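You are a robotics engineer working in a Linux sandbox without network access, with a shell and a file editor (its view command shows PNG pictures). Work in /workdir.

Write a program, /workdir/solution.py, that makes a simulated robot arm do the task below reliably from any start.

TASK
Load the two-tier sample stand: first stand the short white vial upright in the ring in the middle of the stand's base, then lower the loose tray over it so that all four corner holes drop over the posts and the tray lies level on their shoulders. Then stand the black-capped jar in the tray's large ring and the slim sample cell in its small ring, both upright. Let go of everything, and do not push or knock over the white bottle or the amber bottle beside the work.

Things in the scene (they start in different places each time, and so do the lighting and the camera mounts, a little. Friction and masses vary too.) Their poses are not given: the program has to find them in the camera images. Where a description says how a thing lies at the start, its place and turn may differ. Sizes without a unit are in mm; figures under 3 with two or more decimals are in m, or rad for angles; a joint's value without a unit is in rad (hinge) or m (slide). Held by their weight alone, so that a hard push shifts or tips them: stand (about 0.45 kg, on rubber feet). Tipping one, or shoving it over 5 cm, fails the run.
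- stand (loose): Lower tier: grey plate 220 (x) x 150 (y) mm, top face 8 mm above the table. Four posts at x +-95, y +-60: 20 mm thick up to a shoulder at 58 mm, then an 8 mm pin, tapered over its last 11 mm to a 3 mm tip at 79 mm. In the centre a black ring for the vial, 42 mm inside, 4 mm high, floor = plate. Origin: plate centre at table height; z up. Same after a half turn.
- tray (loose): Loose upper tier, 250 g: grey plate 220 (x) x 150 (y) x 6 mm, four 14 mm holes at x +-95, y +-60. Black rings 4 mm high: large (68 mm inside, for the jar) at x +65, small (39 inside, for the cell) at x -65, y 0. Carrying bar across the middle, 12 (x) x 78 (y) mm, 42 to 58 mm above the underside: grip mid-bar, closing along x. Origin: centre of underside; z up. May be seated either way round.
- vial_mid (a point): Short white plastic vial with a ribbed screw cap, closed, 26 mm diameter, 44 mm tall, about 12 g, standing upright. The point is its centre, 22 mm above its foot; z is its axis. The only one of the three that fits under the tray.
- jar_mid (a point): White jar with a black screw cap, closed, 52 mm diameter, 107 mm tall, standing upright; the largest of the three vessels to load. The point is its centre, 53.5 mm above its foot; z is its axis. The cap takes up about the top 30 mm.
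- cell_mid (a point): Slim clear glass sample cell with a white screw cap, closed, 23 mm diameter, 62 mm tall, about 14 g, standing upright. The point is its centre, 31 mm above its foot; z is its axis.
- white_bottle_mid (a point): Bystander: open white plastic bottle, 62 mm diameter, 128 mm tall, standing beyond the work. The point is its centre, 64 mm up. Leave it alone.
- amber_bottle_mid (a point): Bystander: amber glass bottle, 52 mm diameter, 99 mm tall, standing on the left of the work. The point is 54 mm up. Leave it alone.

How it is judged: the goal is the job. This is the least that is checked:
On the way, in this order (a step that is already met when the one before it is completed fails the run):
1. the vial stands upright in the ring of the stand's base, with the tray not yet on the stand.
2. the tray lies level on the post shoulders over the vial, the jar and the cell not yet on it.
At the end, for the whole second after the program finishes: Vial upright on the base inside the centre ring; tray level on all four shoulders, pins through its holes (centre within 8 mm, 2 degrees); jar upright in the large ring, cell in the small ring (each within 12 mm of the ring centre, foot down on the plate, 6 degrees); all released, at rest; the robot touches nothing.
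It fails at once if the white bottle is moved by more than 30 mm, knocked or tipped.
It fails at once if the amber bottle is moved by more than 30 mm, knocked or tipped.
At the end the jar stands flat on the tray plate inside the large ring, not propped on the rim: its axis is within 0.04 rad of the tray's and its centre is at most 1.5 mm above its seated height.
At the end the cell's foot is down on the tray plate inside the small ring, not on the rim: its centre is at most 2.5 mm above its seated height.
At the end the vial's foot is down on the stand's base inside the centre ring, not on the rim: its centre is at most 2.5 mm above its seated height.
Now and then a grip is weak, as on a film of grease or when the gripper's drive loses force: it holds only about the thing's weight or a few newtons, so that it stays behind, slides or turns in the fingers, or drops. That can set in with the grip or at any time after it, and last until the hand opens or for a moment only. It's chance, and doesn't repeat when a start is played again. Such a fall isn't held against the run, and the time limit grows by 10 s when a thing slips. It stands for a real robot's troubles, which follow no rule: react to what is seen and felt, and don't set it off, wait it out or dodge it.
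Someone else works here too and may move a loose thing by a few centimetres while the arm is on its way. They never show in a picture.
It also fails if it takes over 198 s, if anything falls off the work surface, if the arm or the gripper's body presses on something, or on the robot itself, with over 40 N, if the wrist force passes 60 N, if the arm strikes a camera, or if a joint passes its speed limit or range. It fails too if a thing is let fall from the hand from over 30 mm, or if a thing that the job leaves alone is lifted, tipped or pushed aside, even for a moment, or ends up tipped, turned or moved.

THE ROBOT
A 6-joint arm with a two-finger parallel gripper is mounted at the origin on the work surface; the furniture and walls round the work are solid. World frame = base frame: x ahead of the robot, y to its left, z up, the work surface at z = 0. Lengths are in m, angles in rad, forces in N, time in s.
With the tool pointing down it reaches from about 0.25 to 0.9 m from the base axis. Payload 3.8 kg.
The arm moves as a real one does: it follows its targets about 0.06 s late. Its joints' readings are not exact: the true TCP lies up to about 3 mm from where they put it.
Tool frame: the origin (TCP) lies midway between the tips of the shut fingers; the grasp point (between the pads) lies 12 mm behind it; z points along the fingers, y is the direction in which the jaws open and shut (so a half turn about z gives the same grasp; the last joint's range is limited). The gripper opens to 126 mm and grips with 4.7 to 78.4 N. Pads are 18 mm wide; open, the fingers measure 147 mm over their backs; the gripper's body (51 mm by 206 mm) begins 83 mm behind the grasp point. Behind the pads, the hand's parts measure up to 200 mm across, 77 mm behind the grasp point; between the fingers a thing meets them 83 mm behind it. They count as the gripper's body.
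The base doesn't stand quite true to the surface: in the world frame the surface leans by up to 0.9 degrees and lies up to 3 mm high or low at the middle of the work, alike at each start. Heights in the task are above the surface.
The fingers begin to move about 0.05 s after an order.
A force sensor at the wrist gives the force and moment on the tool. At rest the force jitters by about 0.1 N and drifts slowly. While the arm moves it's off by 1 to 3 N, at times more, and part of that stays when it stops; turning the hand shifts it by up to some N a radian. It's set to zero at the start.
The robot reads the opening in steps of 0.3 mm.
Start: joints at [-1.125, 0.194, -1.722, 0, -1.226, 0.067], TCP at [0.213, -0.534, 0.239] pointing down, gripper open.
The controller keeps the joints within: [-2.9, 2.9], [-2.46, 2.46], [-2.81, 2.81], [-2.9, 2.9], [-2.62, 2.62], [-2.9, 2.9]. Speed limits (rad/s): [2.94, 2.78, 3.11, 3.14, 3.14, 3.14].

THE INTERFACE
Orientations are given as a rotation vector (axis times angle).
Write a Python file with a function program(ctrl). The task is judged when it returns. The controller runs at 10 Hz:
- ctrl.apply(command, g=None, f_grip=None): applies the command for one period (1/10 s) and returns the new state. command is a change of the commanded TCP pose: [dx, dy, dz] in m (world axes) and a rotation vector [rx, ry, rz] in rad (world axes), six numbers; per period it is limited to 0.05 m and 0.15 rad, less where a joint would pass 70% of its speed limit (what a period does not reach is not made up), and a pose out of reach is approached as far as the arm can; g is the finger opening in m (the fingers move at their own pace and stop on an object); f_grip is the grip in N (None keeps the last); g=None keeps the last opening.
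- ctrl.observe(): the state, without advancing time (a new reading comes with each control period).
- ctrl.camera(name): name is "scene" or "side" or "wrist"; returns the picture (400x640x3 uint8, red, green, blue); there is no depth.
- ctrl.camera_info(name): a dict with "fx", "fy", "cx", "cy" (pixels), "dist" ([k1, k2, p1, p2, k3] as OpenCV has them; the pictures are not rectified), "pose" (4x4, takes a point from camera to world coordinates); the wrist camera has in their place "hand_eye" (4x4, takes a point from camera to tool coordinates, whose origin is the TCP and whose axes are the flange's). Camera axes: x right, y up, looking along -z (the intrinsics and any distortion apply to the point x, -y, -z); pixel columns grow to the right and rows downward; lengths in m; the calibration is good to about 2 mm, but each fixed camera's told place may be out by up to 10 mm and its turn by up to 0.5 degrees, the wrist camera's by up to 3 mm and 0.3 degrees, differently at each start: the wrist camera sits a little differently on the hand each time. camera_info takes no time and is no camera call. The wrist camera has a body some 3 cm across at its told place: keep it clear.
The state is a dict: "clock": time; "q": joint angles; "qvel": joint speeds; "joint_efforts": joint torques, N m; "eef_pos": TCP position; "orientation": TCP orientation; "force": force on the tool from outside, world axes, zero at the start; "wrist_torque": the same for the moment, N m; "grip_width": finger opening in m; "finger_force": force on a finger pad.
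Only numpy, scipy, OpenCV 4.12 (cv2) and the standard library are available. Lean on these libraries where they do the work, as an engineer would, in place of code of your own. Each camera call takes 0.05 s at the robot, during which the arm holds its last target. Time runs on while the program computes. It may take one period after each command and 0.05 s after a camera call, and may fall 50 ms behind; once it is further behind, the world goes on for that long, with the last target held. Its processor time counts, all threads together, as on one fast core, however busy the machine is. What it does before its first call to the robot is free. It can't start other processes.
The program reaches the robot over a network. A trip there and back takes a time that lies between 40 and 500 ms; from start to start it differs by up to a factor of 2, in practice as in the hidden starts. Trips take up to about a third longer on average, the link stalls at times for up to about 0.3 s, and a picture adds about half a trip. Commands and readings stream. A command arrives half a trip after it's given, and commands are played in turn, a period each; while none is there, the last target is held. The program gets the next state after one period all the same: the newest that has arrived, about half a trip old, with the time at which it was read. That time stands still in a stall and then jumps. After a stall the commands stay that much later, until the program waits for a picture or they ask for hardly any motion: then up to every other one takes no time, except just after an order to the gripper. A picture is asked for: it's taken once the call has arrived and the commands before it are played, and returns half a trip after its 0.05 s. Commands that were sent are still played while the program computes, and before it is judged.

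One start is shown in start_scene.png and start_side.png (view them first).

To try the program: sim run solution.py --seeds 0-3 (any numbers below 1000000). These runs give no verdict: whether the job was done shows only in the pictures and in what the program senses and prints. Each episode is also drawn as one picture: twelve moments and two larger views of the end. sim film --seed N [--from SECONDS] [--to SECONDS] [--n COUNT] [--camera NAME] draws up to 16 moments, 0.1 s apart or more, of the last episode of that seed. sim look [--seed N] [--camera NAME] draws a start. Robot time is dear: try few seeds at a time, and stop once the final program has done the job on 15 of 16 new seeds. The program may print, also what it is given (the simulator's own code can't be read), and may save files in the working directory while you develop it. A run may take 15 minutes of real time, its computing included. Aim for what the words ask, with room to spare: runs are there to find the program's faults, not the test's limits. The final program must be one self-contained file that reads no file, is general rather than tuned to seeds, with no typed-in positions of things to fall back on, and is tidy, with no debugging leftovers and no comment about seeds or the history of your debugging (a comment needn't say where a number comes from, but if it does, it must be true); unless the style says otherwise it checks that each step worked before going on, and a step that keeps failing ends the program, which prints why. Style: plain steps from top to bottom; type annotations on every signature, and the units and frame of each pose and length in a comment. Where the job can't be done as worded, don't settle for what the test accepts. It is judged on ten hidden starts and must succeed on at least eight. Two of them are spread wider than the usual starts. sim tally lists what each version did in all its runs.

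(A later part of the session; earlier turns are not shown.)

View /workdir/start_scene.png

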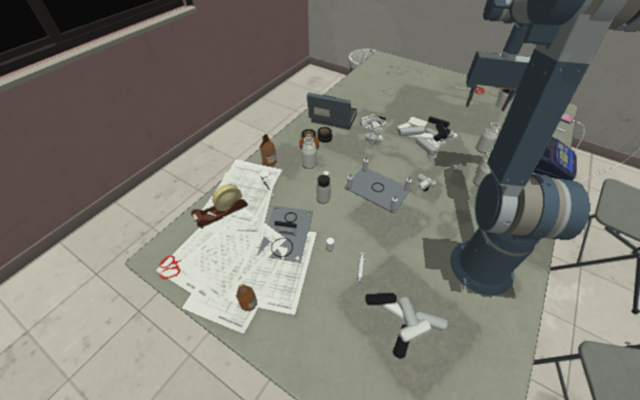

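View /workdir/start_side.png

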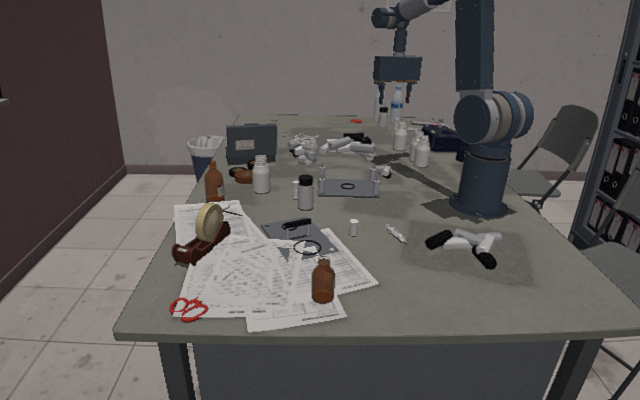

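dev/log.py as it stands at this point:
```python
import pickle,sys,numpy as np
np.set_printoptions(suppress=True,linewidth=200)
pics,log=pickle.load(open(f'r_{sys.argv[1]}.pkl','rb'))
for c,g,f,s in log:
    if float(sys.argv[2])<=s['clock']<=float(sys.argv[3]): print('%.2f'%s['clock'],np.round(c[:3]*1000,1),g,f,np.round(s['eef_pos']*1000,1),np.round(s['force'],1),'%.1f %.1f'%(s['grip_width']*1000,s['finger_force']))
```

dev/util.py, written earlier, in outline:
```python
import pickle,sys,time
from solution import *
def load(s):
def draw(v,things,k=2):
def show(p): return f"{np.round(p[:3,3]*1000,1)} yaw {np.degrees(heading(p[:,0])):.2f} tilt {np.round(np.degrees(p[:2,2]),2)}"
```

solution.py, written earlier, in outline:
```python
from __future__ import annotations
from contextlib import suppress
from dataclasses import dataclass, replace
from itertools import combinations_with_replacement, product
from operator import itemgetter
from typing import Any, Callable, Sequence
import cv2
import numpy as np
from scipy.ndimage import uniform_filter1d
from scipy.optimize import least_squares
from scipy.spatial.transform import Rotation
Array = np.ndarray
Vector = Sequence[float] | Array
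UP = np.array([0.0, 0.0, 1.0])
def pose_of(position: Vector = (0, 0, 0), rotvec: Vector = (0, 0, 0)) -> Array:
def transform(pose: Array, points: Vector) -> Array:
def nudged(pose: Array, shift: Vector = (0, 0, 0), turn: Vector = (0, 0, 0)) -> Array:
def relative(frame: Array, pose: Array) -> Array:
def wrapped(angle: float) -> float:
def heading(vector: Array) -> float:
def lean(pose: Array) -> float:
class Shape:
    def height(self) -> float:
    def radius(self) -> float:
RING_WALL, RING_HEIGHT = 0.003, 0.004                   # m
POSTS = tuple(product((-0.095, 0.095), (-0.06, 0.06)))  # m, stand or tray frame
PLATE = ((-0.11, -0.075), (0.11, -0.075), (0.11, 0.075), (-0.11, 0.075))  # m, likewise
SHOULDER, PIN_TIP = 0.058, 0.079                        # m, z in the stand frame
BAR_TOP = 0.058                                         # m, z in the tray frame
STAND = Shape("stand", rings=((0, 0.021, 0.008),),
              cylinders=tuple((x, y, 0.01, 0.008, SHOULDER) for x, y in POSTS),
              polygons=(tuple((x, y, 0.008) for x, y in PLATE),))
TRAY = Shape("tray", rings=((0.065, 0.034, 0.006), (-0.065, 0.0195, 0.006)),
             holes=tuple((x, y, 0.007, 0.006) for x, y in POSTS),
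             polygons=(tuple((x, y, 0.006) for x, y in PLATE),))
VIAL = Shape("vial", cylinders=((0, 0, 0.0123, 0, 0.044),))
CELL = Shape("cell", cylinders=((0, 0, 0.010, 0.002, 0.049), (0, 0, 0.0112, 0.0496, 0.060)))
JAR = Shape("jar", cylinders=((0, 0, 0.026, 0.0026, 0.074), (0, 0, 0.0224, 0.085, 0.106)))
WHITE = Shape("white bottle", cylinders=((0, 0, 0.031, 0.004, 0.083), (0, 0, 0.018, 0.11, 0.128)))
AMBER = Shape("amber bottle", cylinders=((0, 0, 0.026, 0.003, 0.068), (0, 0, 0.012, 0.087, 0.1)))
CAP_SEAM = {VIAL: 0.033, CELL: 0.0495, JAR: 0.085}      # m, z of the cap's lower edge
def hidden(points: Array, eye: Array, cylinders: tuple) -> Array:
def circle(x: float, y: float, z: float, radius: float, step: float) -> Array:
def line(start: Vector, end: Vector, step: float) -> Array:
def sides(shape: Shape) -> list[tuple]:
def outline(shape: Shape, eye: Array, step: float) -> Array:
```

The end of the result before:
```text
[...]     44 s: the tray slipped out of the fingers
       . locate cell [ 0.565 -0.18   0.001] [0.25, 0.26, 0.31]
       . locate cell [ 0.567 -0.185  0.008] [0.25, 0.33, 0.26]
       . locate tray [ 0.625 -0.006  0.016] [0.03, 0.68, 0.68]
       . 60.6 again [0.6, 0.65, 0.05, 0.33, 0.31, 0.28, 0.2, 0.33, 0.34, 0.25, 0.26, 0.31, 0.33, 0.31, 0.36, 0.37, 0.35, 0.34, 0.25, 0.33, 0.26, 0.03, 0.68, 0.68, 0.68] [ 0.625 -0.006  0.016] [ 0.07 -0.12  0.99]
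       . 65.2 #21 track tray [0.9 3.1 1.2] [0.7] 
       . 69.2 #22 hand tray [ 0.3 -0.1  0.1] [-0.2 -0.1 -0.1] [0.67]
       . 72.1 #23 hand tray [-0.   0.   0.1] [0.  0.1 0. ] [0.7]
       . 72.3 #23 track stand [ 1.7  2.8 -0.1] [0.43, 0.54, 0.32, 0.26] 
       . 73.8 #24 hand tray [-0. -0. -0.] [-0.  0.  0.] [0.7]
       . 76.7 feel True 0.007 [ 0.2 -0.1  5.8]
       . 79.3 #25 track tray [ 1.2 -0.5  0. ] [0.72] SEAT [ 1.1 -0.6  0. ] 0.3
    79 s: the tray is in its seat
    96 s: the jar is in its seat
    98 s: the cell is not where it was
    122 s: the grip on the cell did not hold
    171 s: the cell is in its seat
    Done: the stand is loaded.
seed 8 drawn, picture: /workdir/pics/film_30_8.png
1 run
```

```bash
cd /workdir/dev; tail -42 last.txt; python3 -c "
import cv2,numpy as np,pickle
ims=[]
for s,I in ((3,(33,34,30)),(7,(25,27,22)),(8,(21,17,32)),(8,(39,41,44))):
  p,l=pickle.load(open(f'r_{s}.pkl','rb'))
  ims.append(np.hstack([cv2.convertScaleAbs(p[i][1][...,::-1],alpha=1.3) for i in I]))
cv2.imwrite('t.png',np.vstack(ims))"; python3 log.py 7 84 86.5
```

View /workdir/dev/t.png

```text
       . 88.8 #28 track tray [ 0.5  0.2 -0.4] [0.73] SEAT [ 1.6 -0.5 -0.4] 0.4
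       . 90.3 #29 hand jar [-0.1  0.  -0.1] [-0.  -0.1 -0. ] [0.59]
       . 93.0 feel True 0.007 [0.  0.  5.5]
       . 95.7 #30 track tray [-0.5  0.2  0.3] [0.73] SEAT [ 1.1 -0.3 -0.2] 0.4
       . 95.7 #30 track jar [ 0.5  0.3 -0.2] [0.61] SEAT [ 1.1 -0.1 -0.5] 0.1
    96 s: the jar is in its seat
       . 97.9 #31 track cell [0. 0. 0.] [0.03, 0.13, 0.18, 0.14] 
    98 s: the cell is not where it was
       . locate cell [0.533 0.274 0.004] [0.26, 0.26, 0.26]
       . 111.9 again [0.75, 0.67, 0.01, 0.37, 0.42, 0.36, 0.35, 0.38, 0.42, 0.26, 0.26, 0.26] [0.591 0.027 0.013] [-0.86 -0.51 -0.  ]
       . 115.8 #38 track cell [3.2 1.5 0. ] [0.27, 0.41, 0.27, 0.32]  LYING [0.594 0.028 0.013] [-0.87 -0.49 -0.  ]
       . seam 0.078
       . seam 0.0
       . 117.0 #39 track cell [-0.2  0.6  0. ] [0.37, 0.38, 0.36, 0.21]  LYING [0.594 0.029 0.013] [-0.87 -0.5  -0.  ]
       . 121.0 #40 hand cell [ 1.3 -0.1 10.6] [-0.  -3.4  0. ] [0.15, 0.17, 0.27, 0.36]
    122 s: the grip on the cell did not hold
       . 123.6 #41 track cell [-0.3  0.2  0. ] [0.41, 0.41, 0.28, 0.19]  LYING [0.594 0.029 0.013] [-0.86 -0.5  -0.  ]
       . seam 0.081
       . seam 0.001
       . 124.8 #42 track cell [-0.  0.  0.] [0.4, 0.38, 0.29, 0.21]  LYING [0.594 0.029 0.013] [-0.86 -0.51 -0.  ]
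       . 128.8 #43 hand cell [ 0.2 -0.   0.2] [-0. -0. -0.] [0.33, 0.2, 0.19, 0.17]
       . 131.9 #44 hand cell [ 0.1 -0.1  0. ] [ 0. -0.  0.] [0.31, 0.23, 0.26, 0.18]
       . 134.8 feel True 0.007 [ 0.2 -0.3  6.1]
       . 139.2 #45 track cell [ 0.9  0.2 -0. ] [0.33, 0.33, 0.27, 0.25]  LYING [0.544 0.177 0.014] [-0.35 -0.94 -0.  ]
       . 143.1 #46 hand cell [ 0.2  0.1 -0.3] [ 0. -0. -0.] [0.28, 0.3, 0.2, 0.18]
       . 147.9 #47 hand cell [ 0.2 -0.3  0.2] [-0. -0.  0.] [0.25, 0.25, 0.19, 0.16]
       . 151.1 feel True 0.007 [-0.4  0.1  4.2]
       . 155.5 #48 track cell [ 0.4 -1.4 -0.1] [0.49, 0.51, 0.26, 0.2] 
       . 159.8 #49 hand cell [0.1 0.5 0.2] [ 0. -0.  0.] [0.4, 0.4, 0.22, 0.17]
       . 163.6 #50 hand cell [-0.2 -0.1 -0.4] [-0.  0. -0.] [0.4, 0.42, 0.22, 0.3]
       . 163.6 #50 track tray [2.2 1.2 1. ] [0.68] SEAT [ 1.6 -2.3 -0.2] 0.4
       . 165.2 #51 hand cell [-0.1 -0.1 -0.1] [-0.  -0.1 -0. ] [0.42, 0.42, 0.17, 0.15]
       . 168.2 feel True 0.007 [0.1 0.  5.5]
       . 170.8 #52 track tray [-0.   0.1 -0.1] [0.68] SEAT [ 1.6 -2.3 -0.3] 0.5
       . 170.9 #52 track cell [ 0.1 -0.2 -0. ] [0.44, 0.44, 0.25, 0.27] SEAT [ 0.1 -0.3  0.1] 0.0
    171 s: the cell is in its seat
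       . 172.9 #53 track tray [-0.9  1.7 -0.7] [0.7] SEAT [ 1.  -0.4 -1. ] 0.5
       . 173.0 #53 track jar [ 0.8  3.  -0.3] [0.63] SEAT [ 1.2  0.  -0. ] 0.2
       . 173.0 #53 track cell [-0.7  1.6 -0. ] [0.51] SEAT [ 0.3 -0.3  0.9] 0.1
    Done: the stand is loaded.
seed 8 drawn, picture: /workdir/pics/film_30_8.png
1 run
84.01 [ 0.  0. -3.] None None [686.2 130.   30.5] [-0.9  0.5  0.3] 78.1 0.0
84.11 [ 0.  0. -3.] None None [686.2 130.   27.5] [-0.7 -0.   0.2] 78.1 0.0
84.21 [ 0.   0.  -2.7] None None [686.2 130.   24.5] [-0.6  0.7 -0. ] 78.1 0.0
84.31 [ 0.   0.  -1.7] None None [686.2 130.   21.5] [-0.4  1.1  0.4] 78.1 0.0
84.41 [ 0.   0.  -0.7] None None [686.1 130.   19. ] [-1.2  0.4  0.1] 78.1 0.0
84.51 [0. 0. 0.] None None [686.  129.9  17.4] [-0.6  0.6 -0.3] 78.1 0.0
84.60 [0. 0. 0.] 0.0 14 [686.1 130.   17.1] [-0.8  0.7 -0. ] 78.1 0.0
84.71 [0. 0. 0.] None None [686.1 130.   17.1] [-0.6  0.7  0. ] 76.3 0.0
84.81 [0. 0. 0.] None None [686.1 130.   17.1] [-0.7  0.7  0. ] 59.0 0.0
84.91 [0. 0. 0.] None None [686.1 130.   17.1] [-0.5  0.6 -0. ] 51.4 14.0
85.01 [0. 0. 0.] None None [686.1 130.   17.1] [-0.7  0.7  0.1] 51.4 14.0
85.11 [0. 0. 1.] None None [686.1 130.   17.1] [-0.6  0.7 -0. ] 51.4 14.0
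85.21 [0. 0. 2.] None None [686.1 130.   17.1] [-0.7  0.6  0. ] 51.4 14.0
85.31 [0. 0. 3.] None None [686.1 130.   17.1] [-0.5  0.6  0. ] 51.4 14.0
85.41 [0. 0. 3.] None None [686.1 130.   17.1] [-0.6  0.6  0.1] 51.4 14.0
85.51 [0. 0. 2.] None None [684.7 129.6  18.6] [-1.   0.5 -0.7] 51.4 14.0
85.61 [0. 0. 1.] None None [684.4 129.6  22.7] [-0.4  0.7 -0.4] 51.4 14.0
85.70 [0. 0. 0.] None None [684.6 129.6  26.1] [-0.3  0.2 -0.2] 51.4 14.0
85.80 [0. 0. 0.] None None [684.6 129.6  27.8] [-0.7  0.3 -0.8] 51.4 14.0
85.91 [0. 0. 0.] None None [684.5 129.6  28. ] [-0.5  0.6 -1.1] 51.4 14.0
86.01 [0. 0. 0.] None None [684.8 129.7  28.3] [-0.6  0.4 -1.2] 51.4 14.0
86.42 [ 0.   0.  -0.7] None None [686.1 130.   29.2] [-0.7  0.5 -1.2] 51.4 14.0
```

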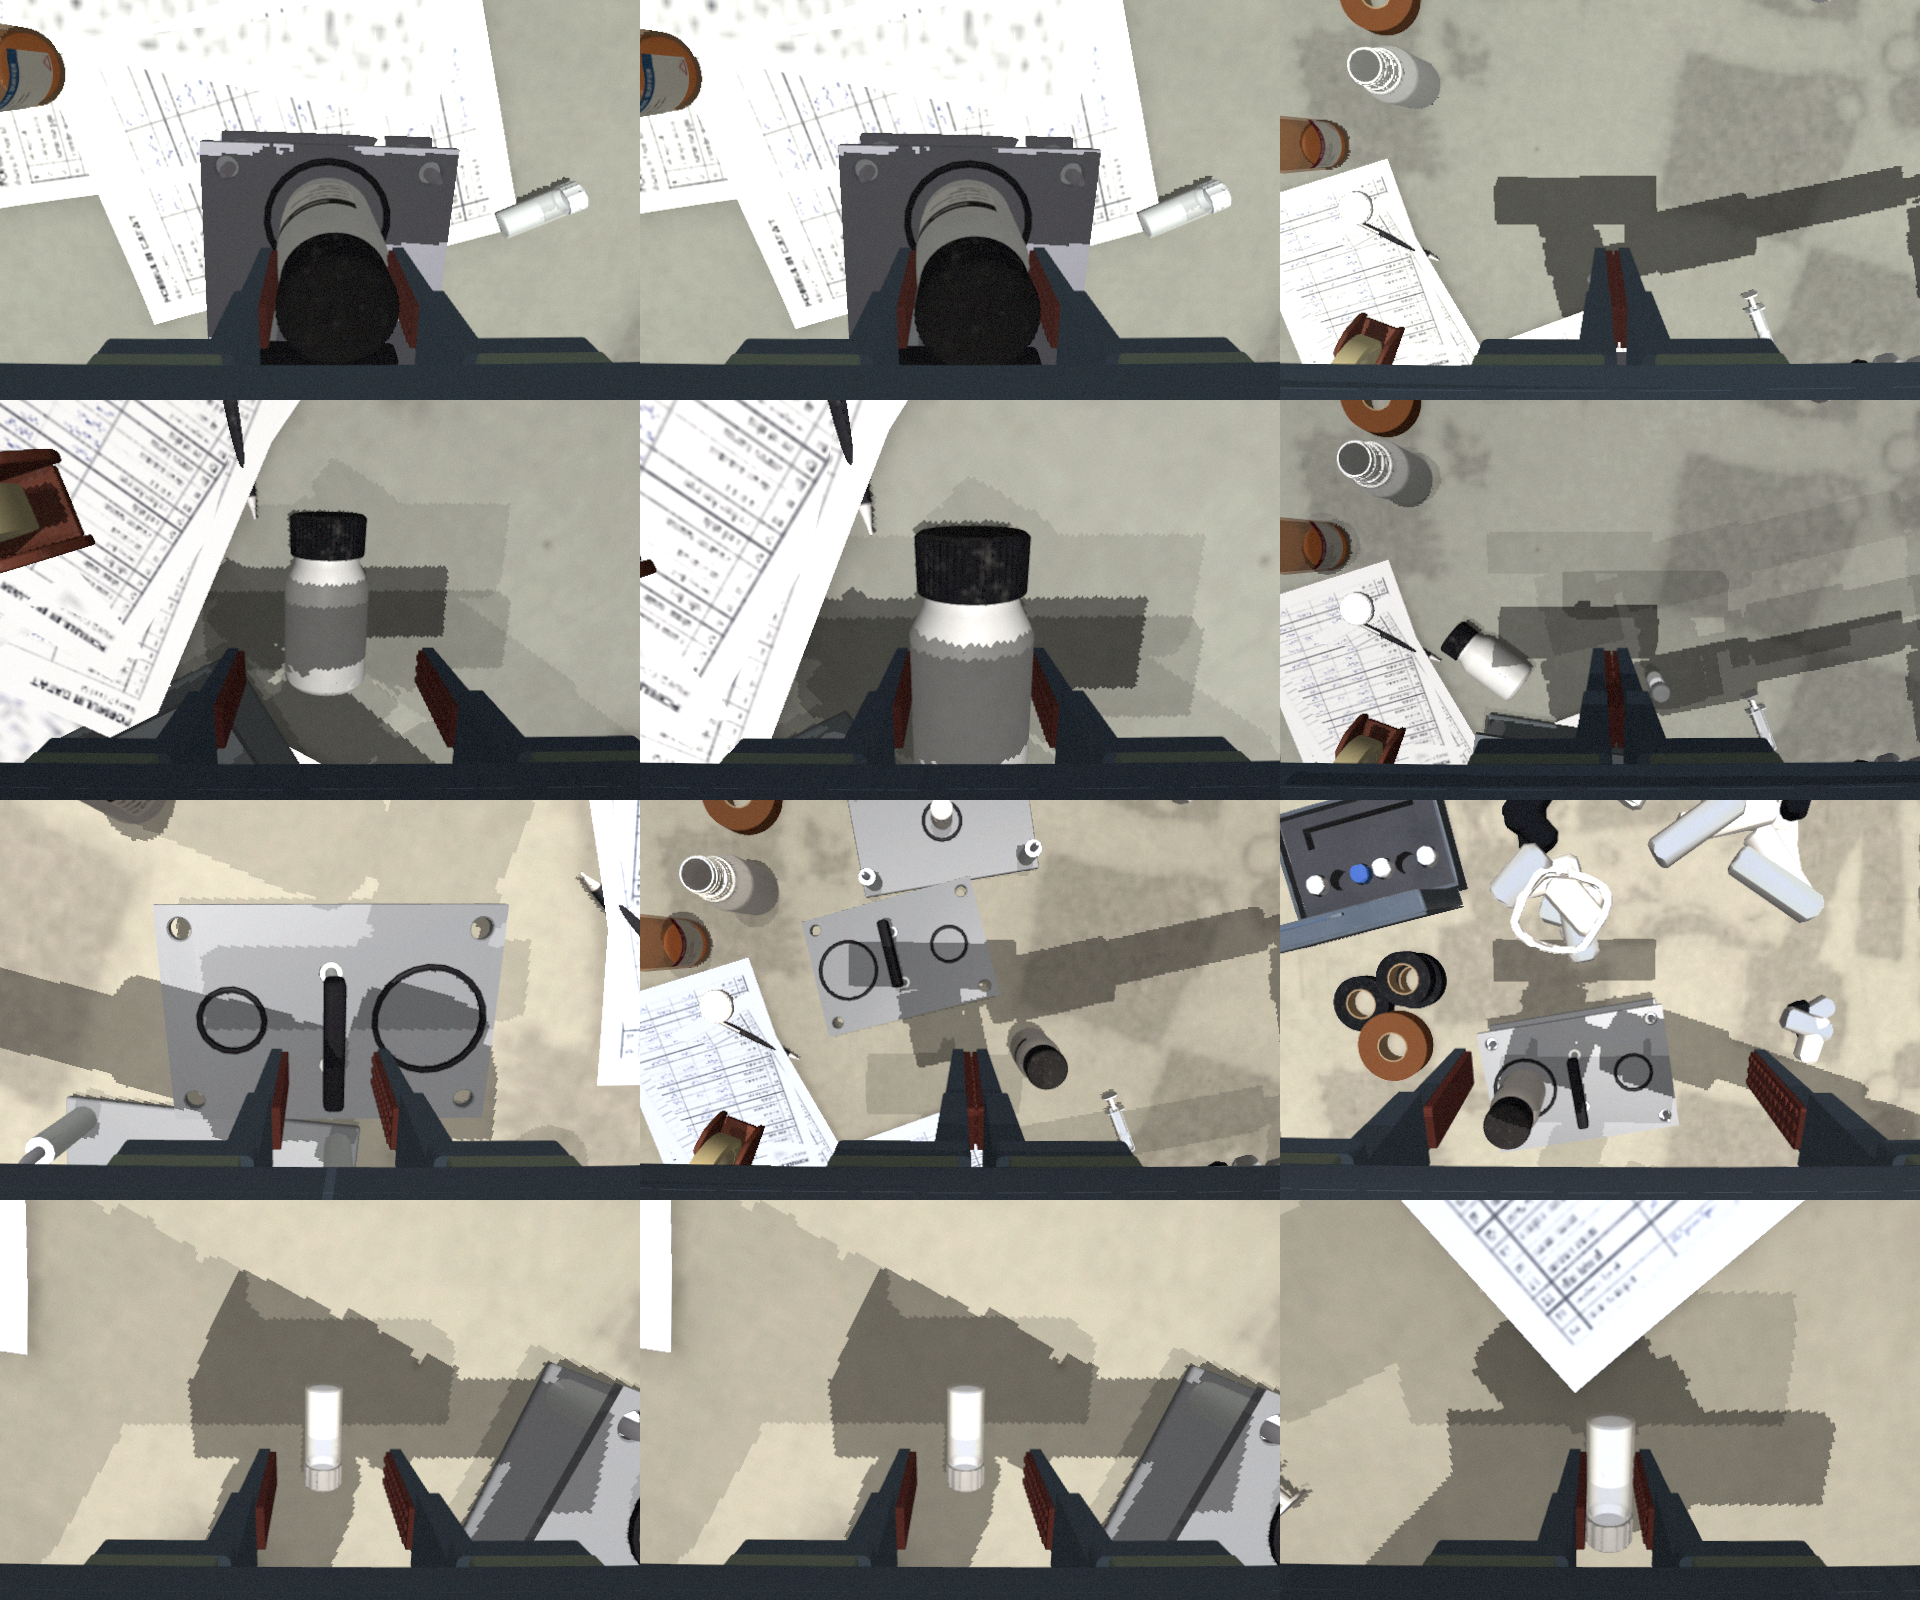

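```bash
cd /workdir/dev; cp r_3.pkl d_3.pkl; cp r_7.pkl d_7.pkl; cp r_8.pkl d_8.pkl; cp r_1.pkl d_1.pkl; cat > t10.py <<'E'
from util import *
import solution as S
class A:
    def __init__(s): pass
def bench_of(V):
    S.photograph_table=lambda arm:V[1:7]
    return survey(None)
def seated(b,vs,jar):
    b.poses[VIAL]=b.poses[STAND]@pose_of((0,0,.008))
    b.poses[TRAY],q=max((fit(TRAY,b.poses[STAND]@pose_of(UP*SHOULDER,UP*a),vs,FLAT) for a in(0,np.pi)),key=match_of)
    if jar: b.poses[JAR]=b.poses[TRAY]@pose_of(SEATS[JAR][1])
def surv(V,k=0):
    I=[i for i in range(7,len(V)) if abs(V[i].tool[2,3]-.36)<.005][6*k:6*k+6]; return sorted([V[i] for i in I],key=lambda v:v.tool[1,3])
if __name__=='__main__':
  ims=[]
  for f,sh,k,lossp in (('d_3',CELL,0,(.44,.29,0)),('d_8',CELL,1,(.6,.05,0)),('d_7',JAR,0,(.62,.17,0)),('d_1',VIAL,0,(.48,.21,0))):
    V=loadr(f); b=bench_of(V); vs=surv(V,k)
    if sh is not VIAL: seated(b,vs,sh is CELL)
    b.poses[sh]=pose_of(lossp)
    cl=[changes_only(b.isolate(v,sh),w) for v,w in zip(vs,b.first_views)]
    F=[]; ff=S.fit
    def f2(*a): r=ff(*a); F.append(r); return r
    S.fit=f2; t=time.process_time(); find_vessel(b,sh,cl,.2); S.fit=ff; print(f,time.process_time()-t)
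    for p,q in F: print('  ',np.round(transform(p,UP*sh.height/2),3),np.round(p[:3,2],2),round(q,2))
    p=max(F,key=match_of)[0]; I=np.argsort([np.linalg.norm(v.project(p[:3,3])-(320,150)) for v in cl])[:3]
    ims.append(np.hstack([draw(cl[i],[(sh,p) for p,q in F[:6]],1) for i in I]))
  cv2.imwrite('t.png',np.vstack(ims))
E
python3 t10.py
```

View /workdir/dev/t.png

```text
d_3 1.7964389689999996
   [0.554 0.344 0.078] [1.   0.03 0.01] 0.47
   [0.556 0.342 0.077] [-1.   -0.03 -0.01] 0.31
   [0.555 0.327 0.078] [1.   0.04 0.01] 0.46
   [0.557 0.322 0.077] [-1.   -0.05 -0.01] 0.26
   [0.558 0.333 0.022] [ 0.99 -0.1  -0.01] 0.31
   [0.56  0.331 0.022] [-0.99  0.1   0.  ] 0.25
   [0.564 0.33  0.041] [ 0.   -0.01  1.  ] 0.37
   [0.562 0.341 0.041] [ 0.   -0.01  1.  ] 0.33
   [0.563 0.333 0.033] [ 0.   -0.01  1.  ] 0.4
d_8 1.319375805
   [0.564 0.01  0.014] [ 0.9   0.44 -0.01] 0.37
   [0.566 0.011 0.013] [-0.89 -0.46  0.  ] 0.42
   [0.523 0.3   0.015] [-0.38  0.93 -0.02] 0.36
   [0.523 0.3   0.016] [ 0.42 -0.91 -0.  ] 0.35
   [0.564 0.011 0.011] [ 0.84  0.53 -0.03] 0.38
   [0.565 0.012 0.009] [-0.86 -0.5   0.02] 0.42
   [0.533 0.274 0.034] [-0.   -0.01  1.  ] 0.27
   [0.529 0.284 0.034] [-0.   -0.01  1.  ] 0.26
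   [0.537 0.264 0.034] [-0.   -0.01  1.  ] 0.26
d_7 6.694197551000002
   [0.695 0.121 0.023] [-0.77  0.64 -0.04] 0.33
   [0.694 0.123 0.027] [ 0.8  -0.6   0.01] 0.44
   [0.697 0.124 0.023] [-0.83  0.56 -0.04] 0.33
   [0.695 0.127 0.03 ] [ 0.84 -0.53  0.08] 0.32
   [0.695 0.121 0.025] [-0.77  0.64 -0.  ] 0.33
   [0.693 0.122 0.029] [ 0.77 -0.63  0.02] 0.4
   [0.54  0.306 0.056] [-0.   -0.01  1.  ] 0.3
   [0.539 0.312 0.056] [-0.   -0.01  1.  ] 0.32
   [0.539 0.314 0.064] [-0.   -0.01  1.  ] 0.31
d_1 0.9767372330000015
   [0.568 0.196 0.015] [-0.99  0.14  0.01] 0.5
   [0.568 0.196 0.015] [ 0.99 -0.14  0.  ] 0.49
   [0.568 0.196 0.015] [ 1.   -0.09  0.01] 0.47
   [0.568 0.196 0.015] [-1.    0.09 -0.  ] 0.47
   [0.567 0.197 0.014] [-0.93  0.37  0.  ] 0.22
   [0.567 0.197 0.015] [ 0.92 -0.39  0.  ] 0.21
   [0.558 0.202 0.024] [ 0.   -0.01  1.  ] 0.16
   [0.579 0.19  0.024] [ 0.   -0.01  1.  ] 0.15
   [0.559 0.195 0.024] [ 0.   -0.01  1.  ] 0.13
```

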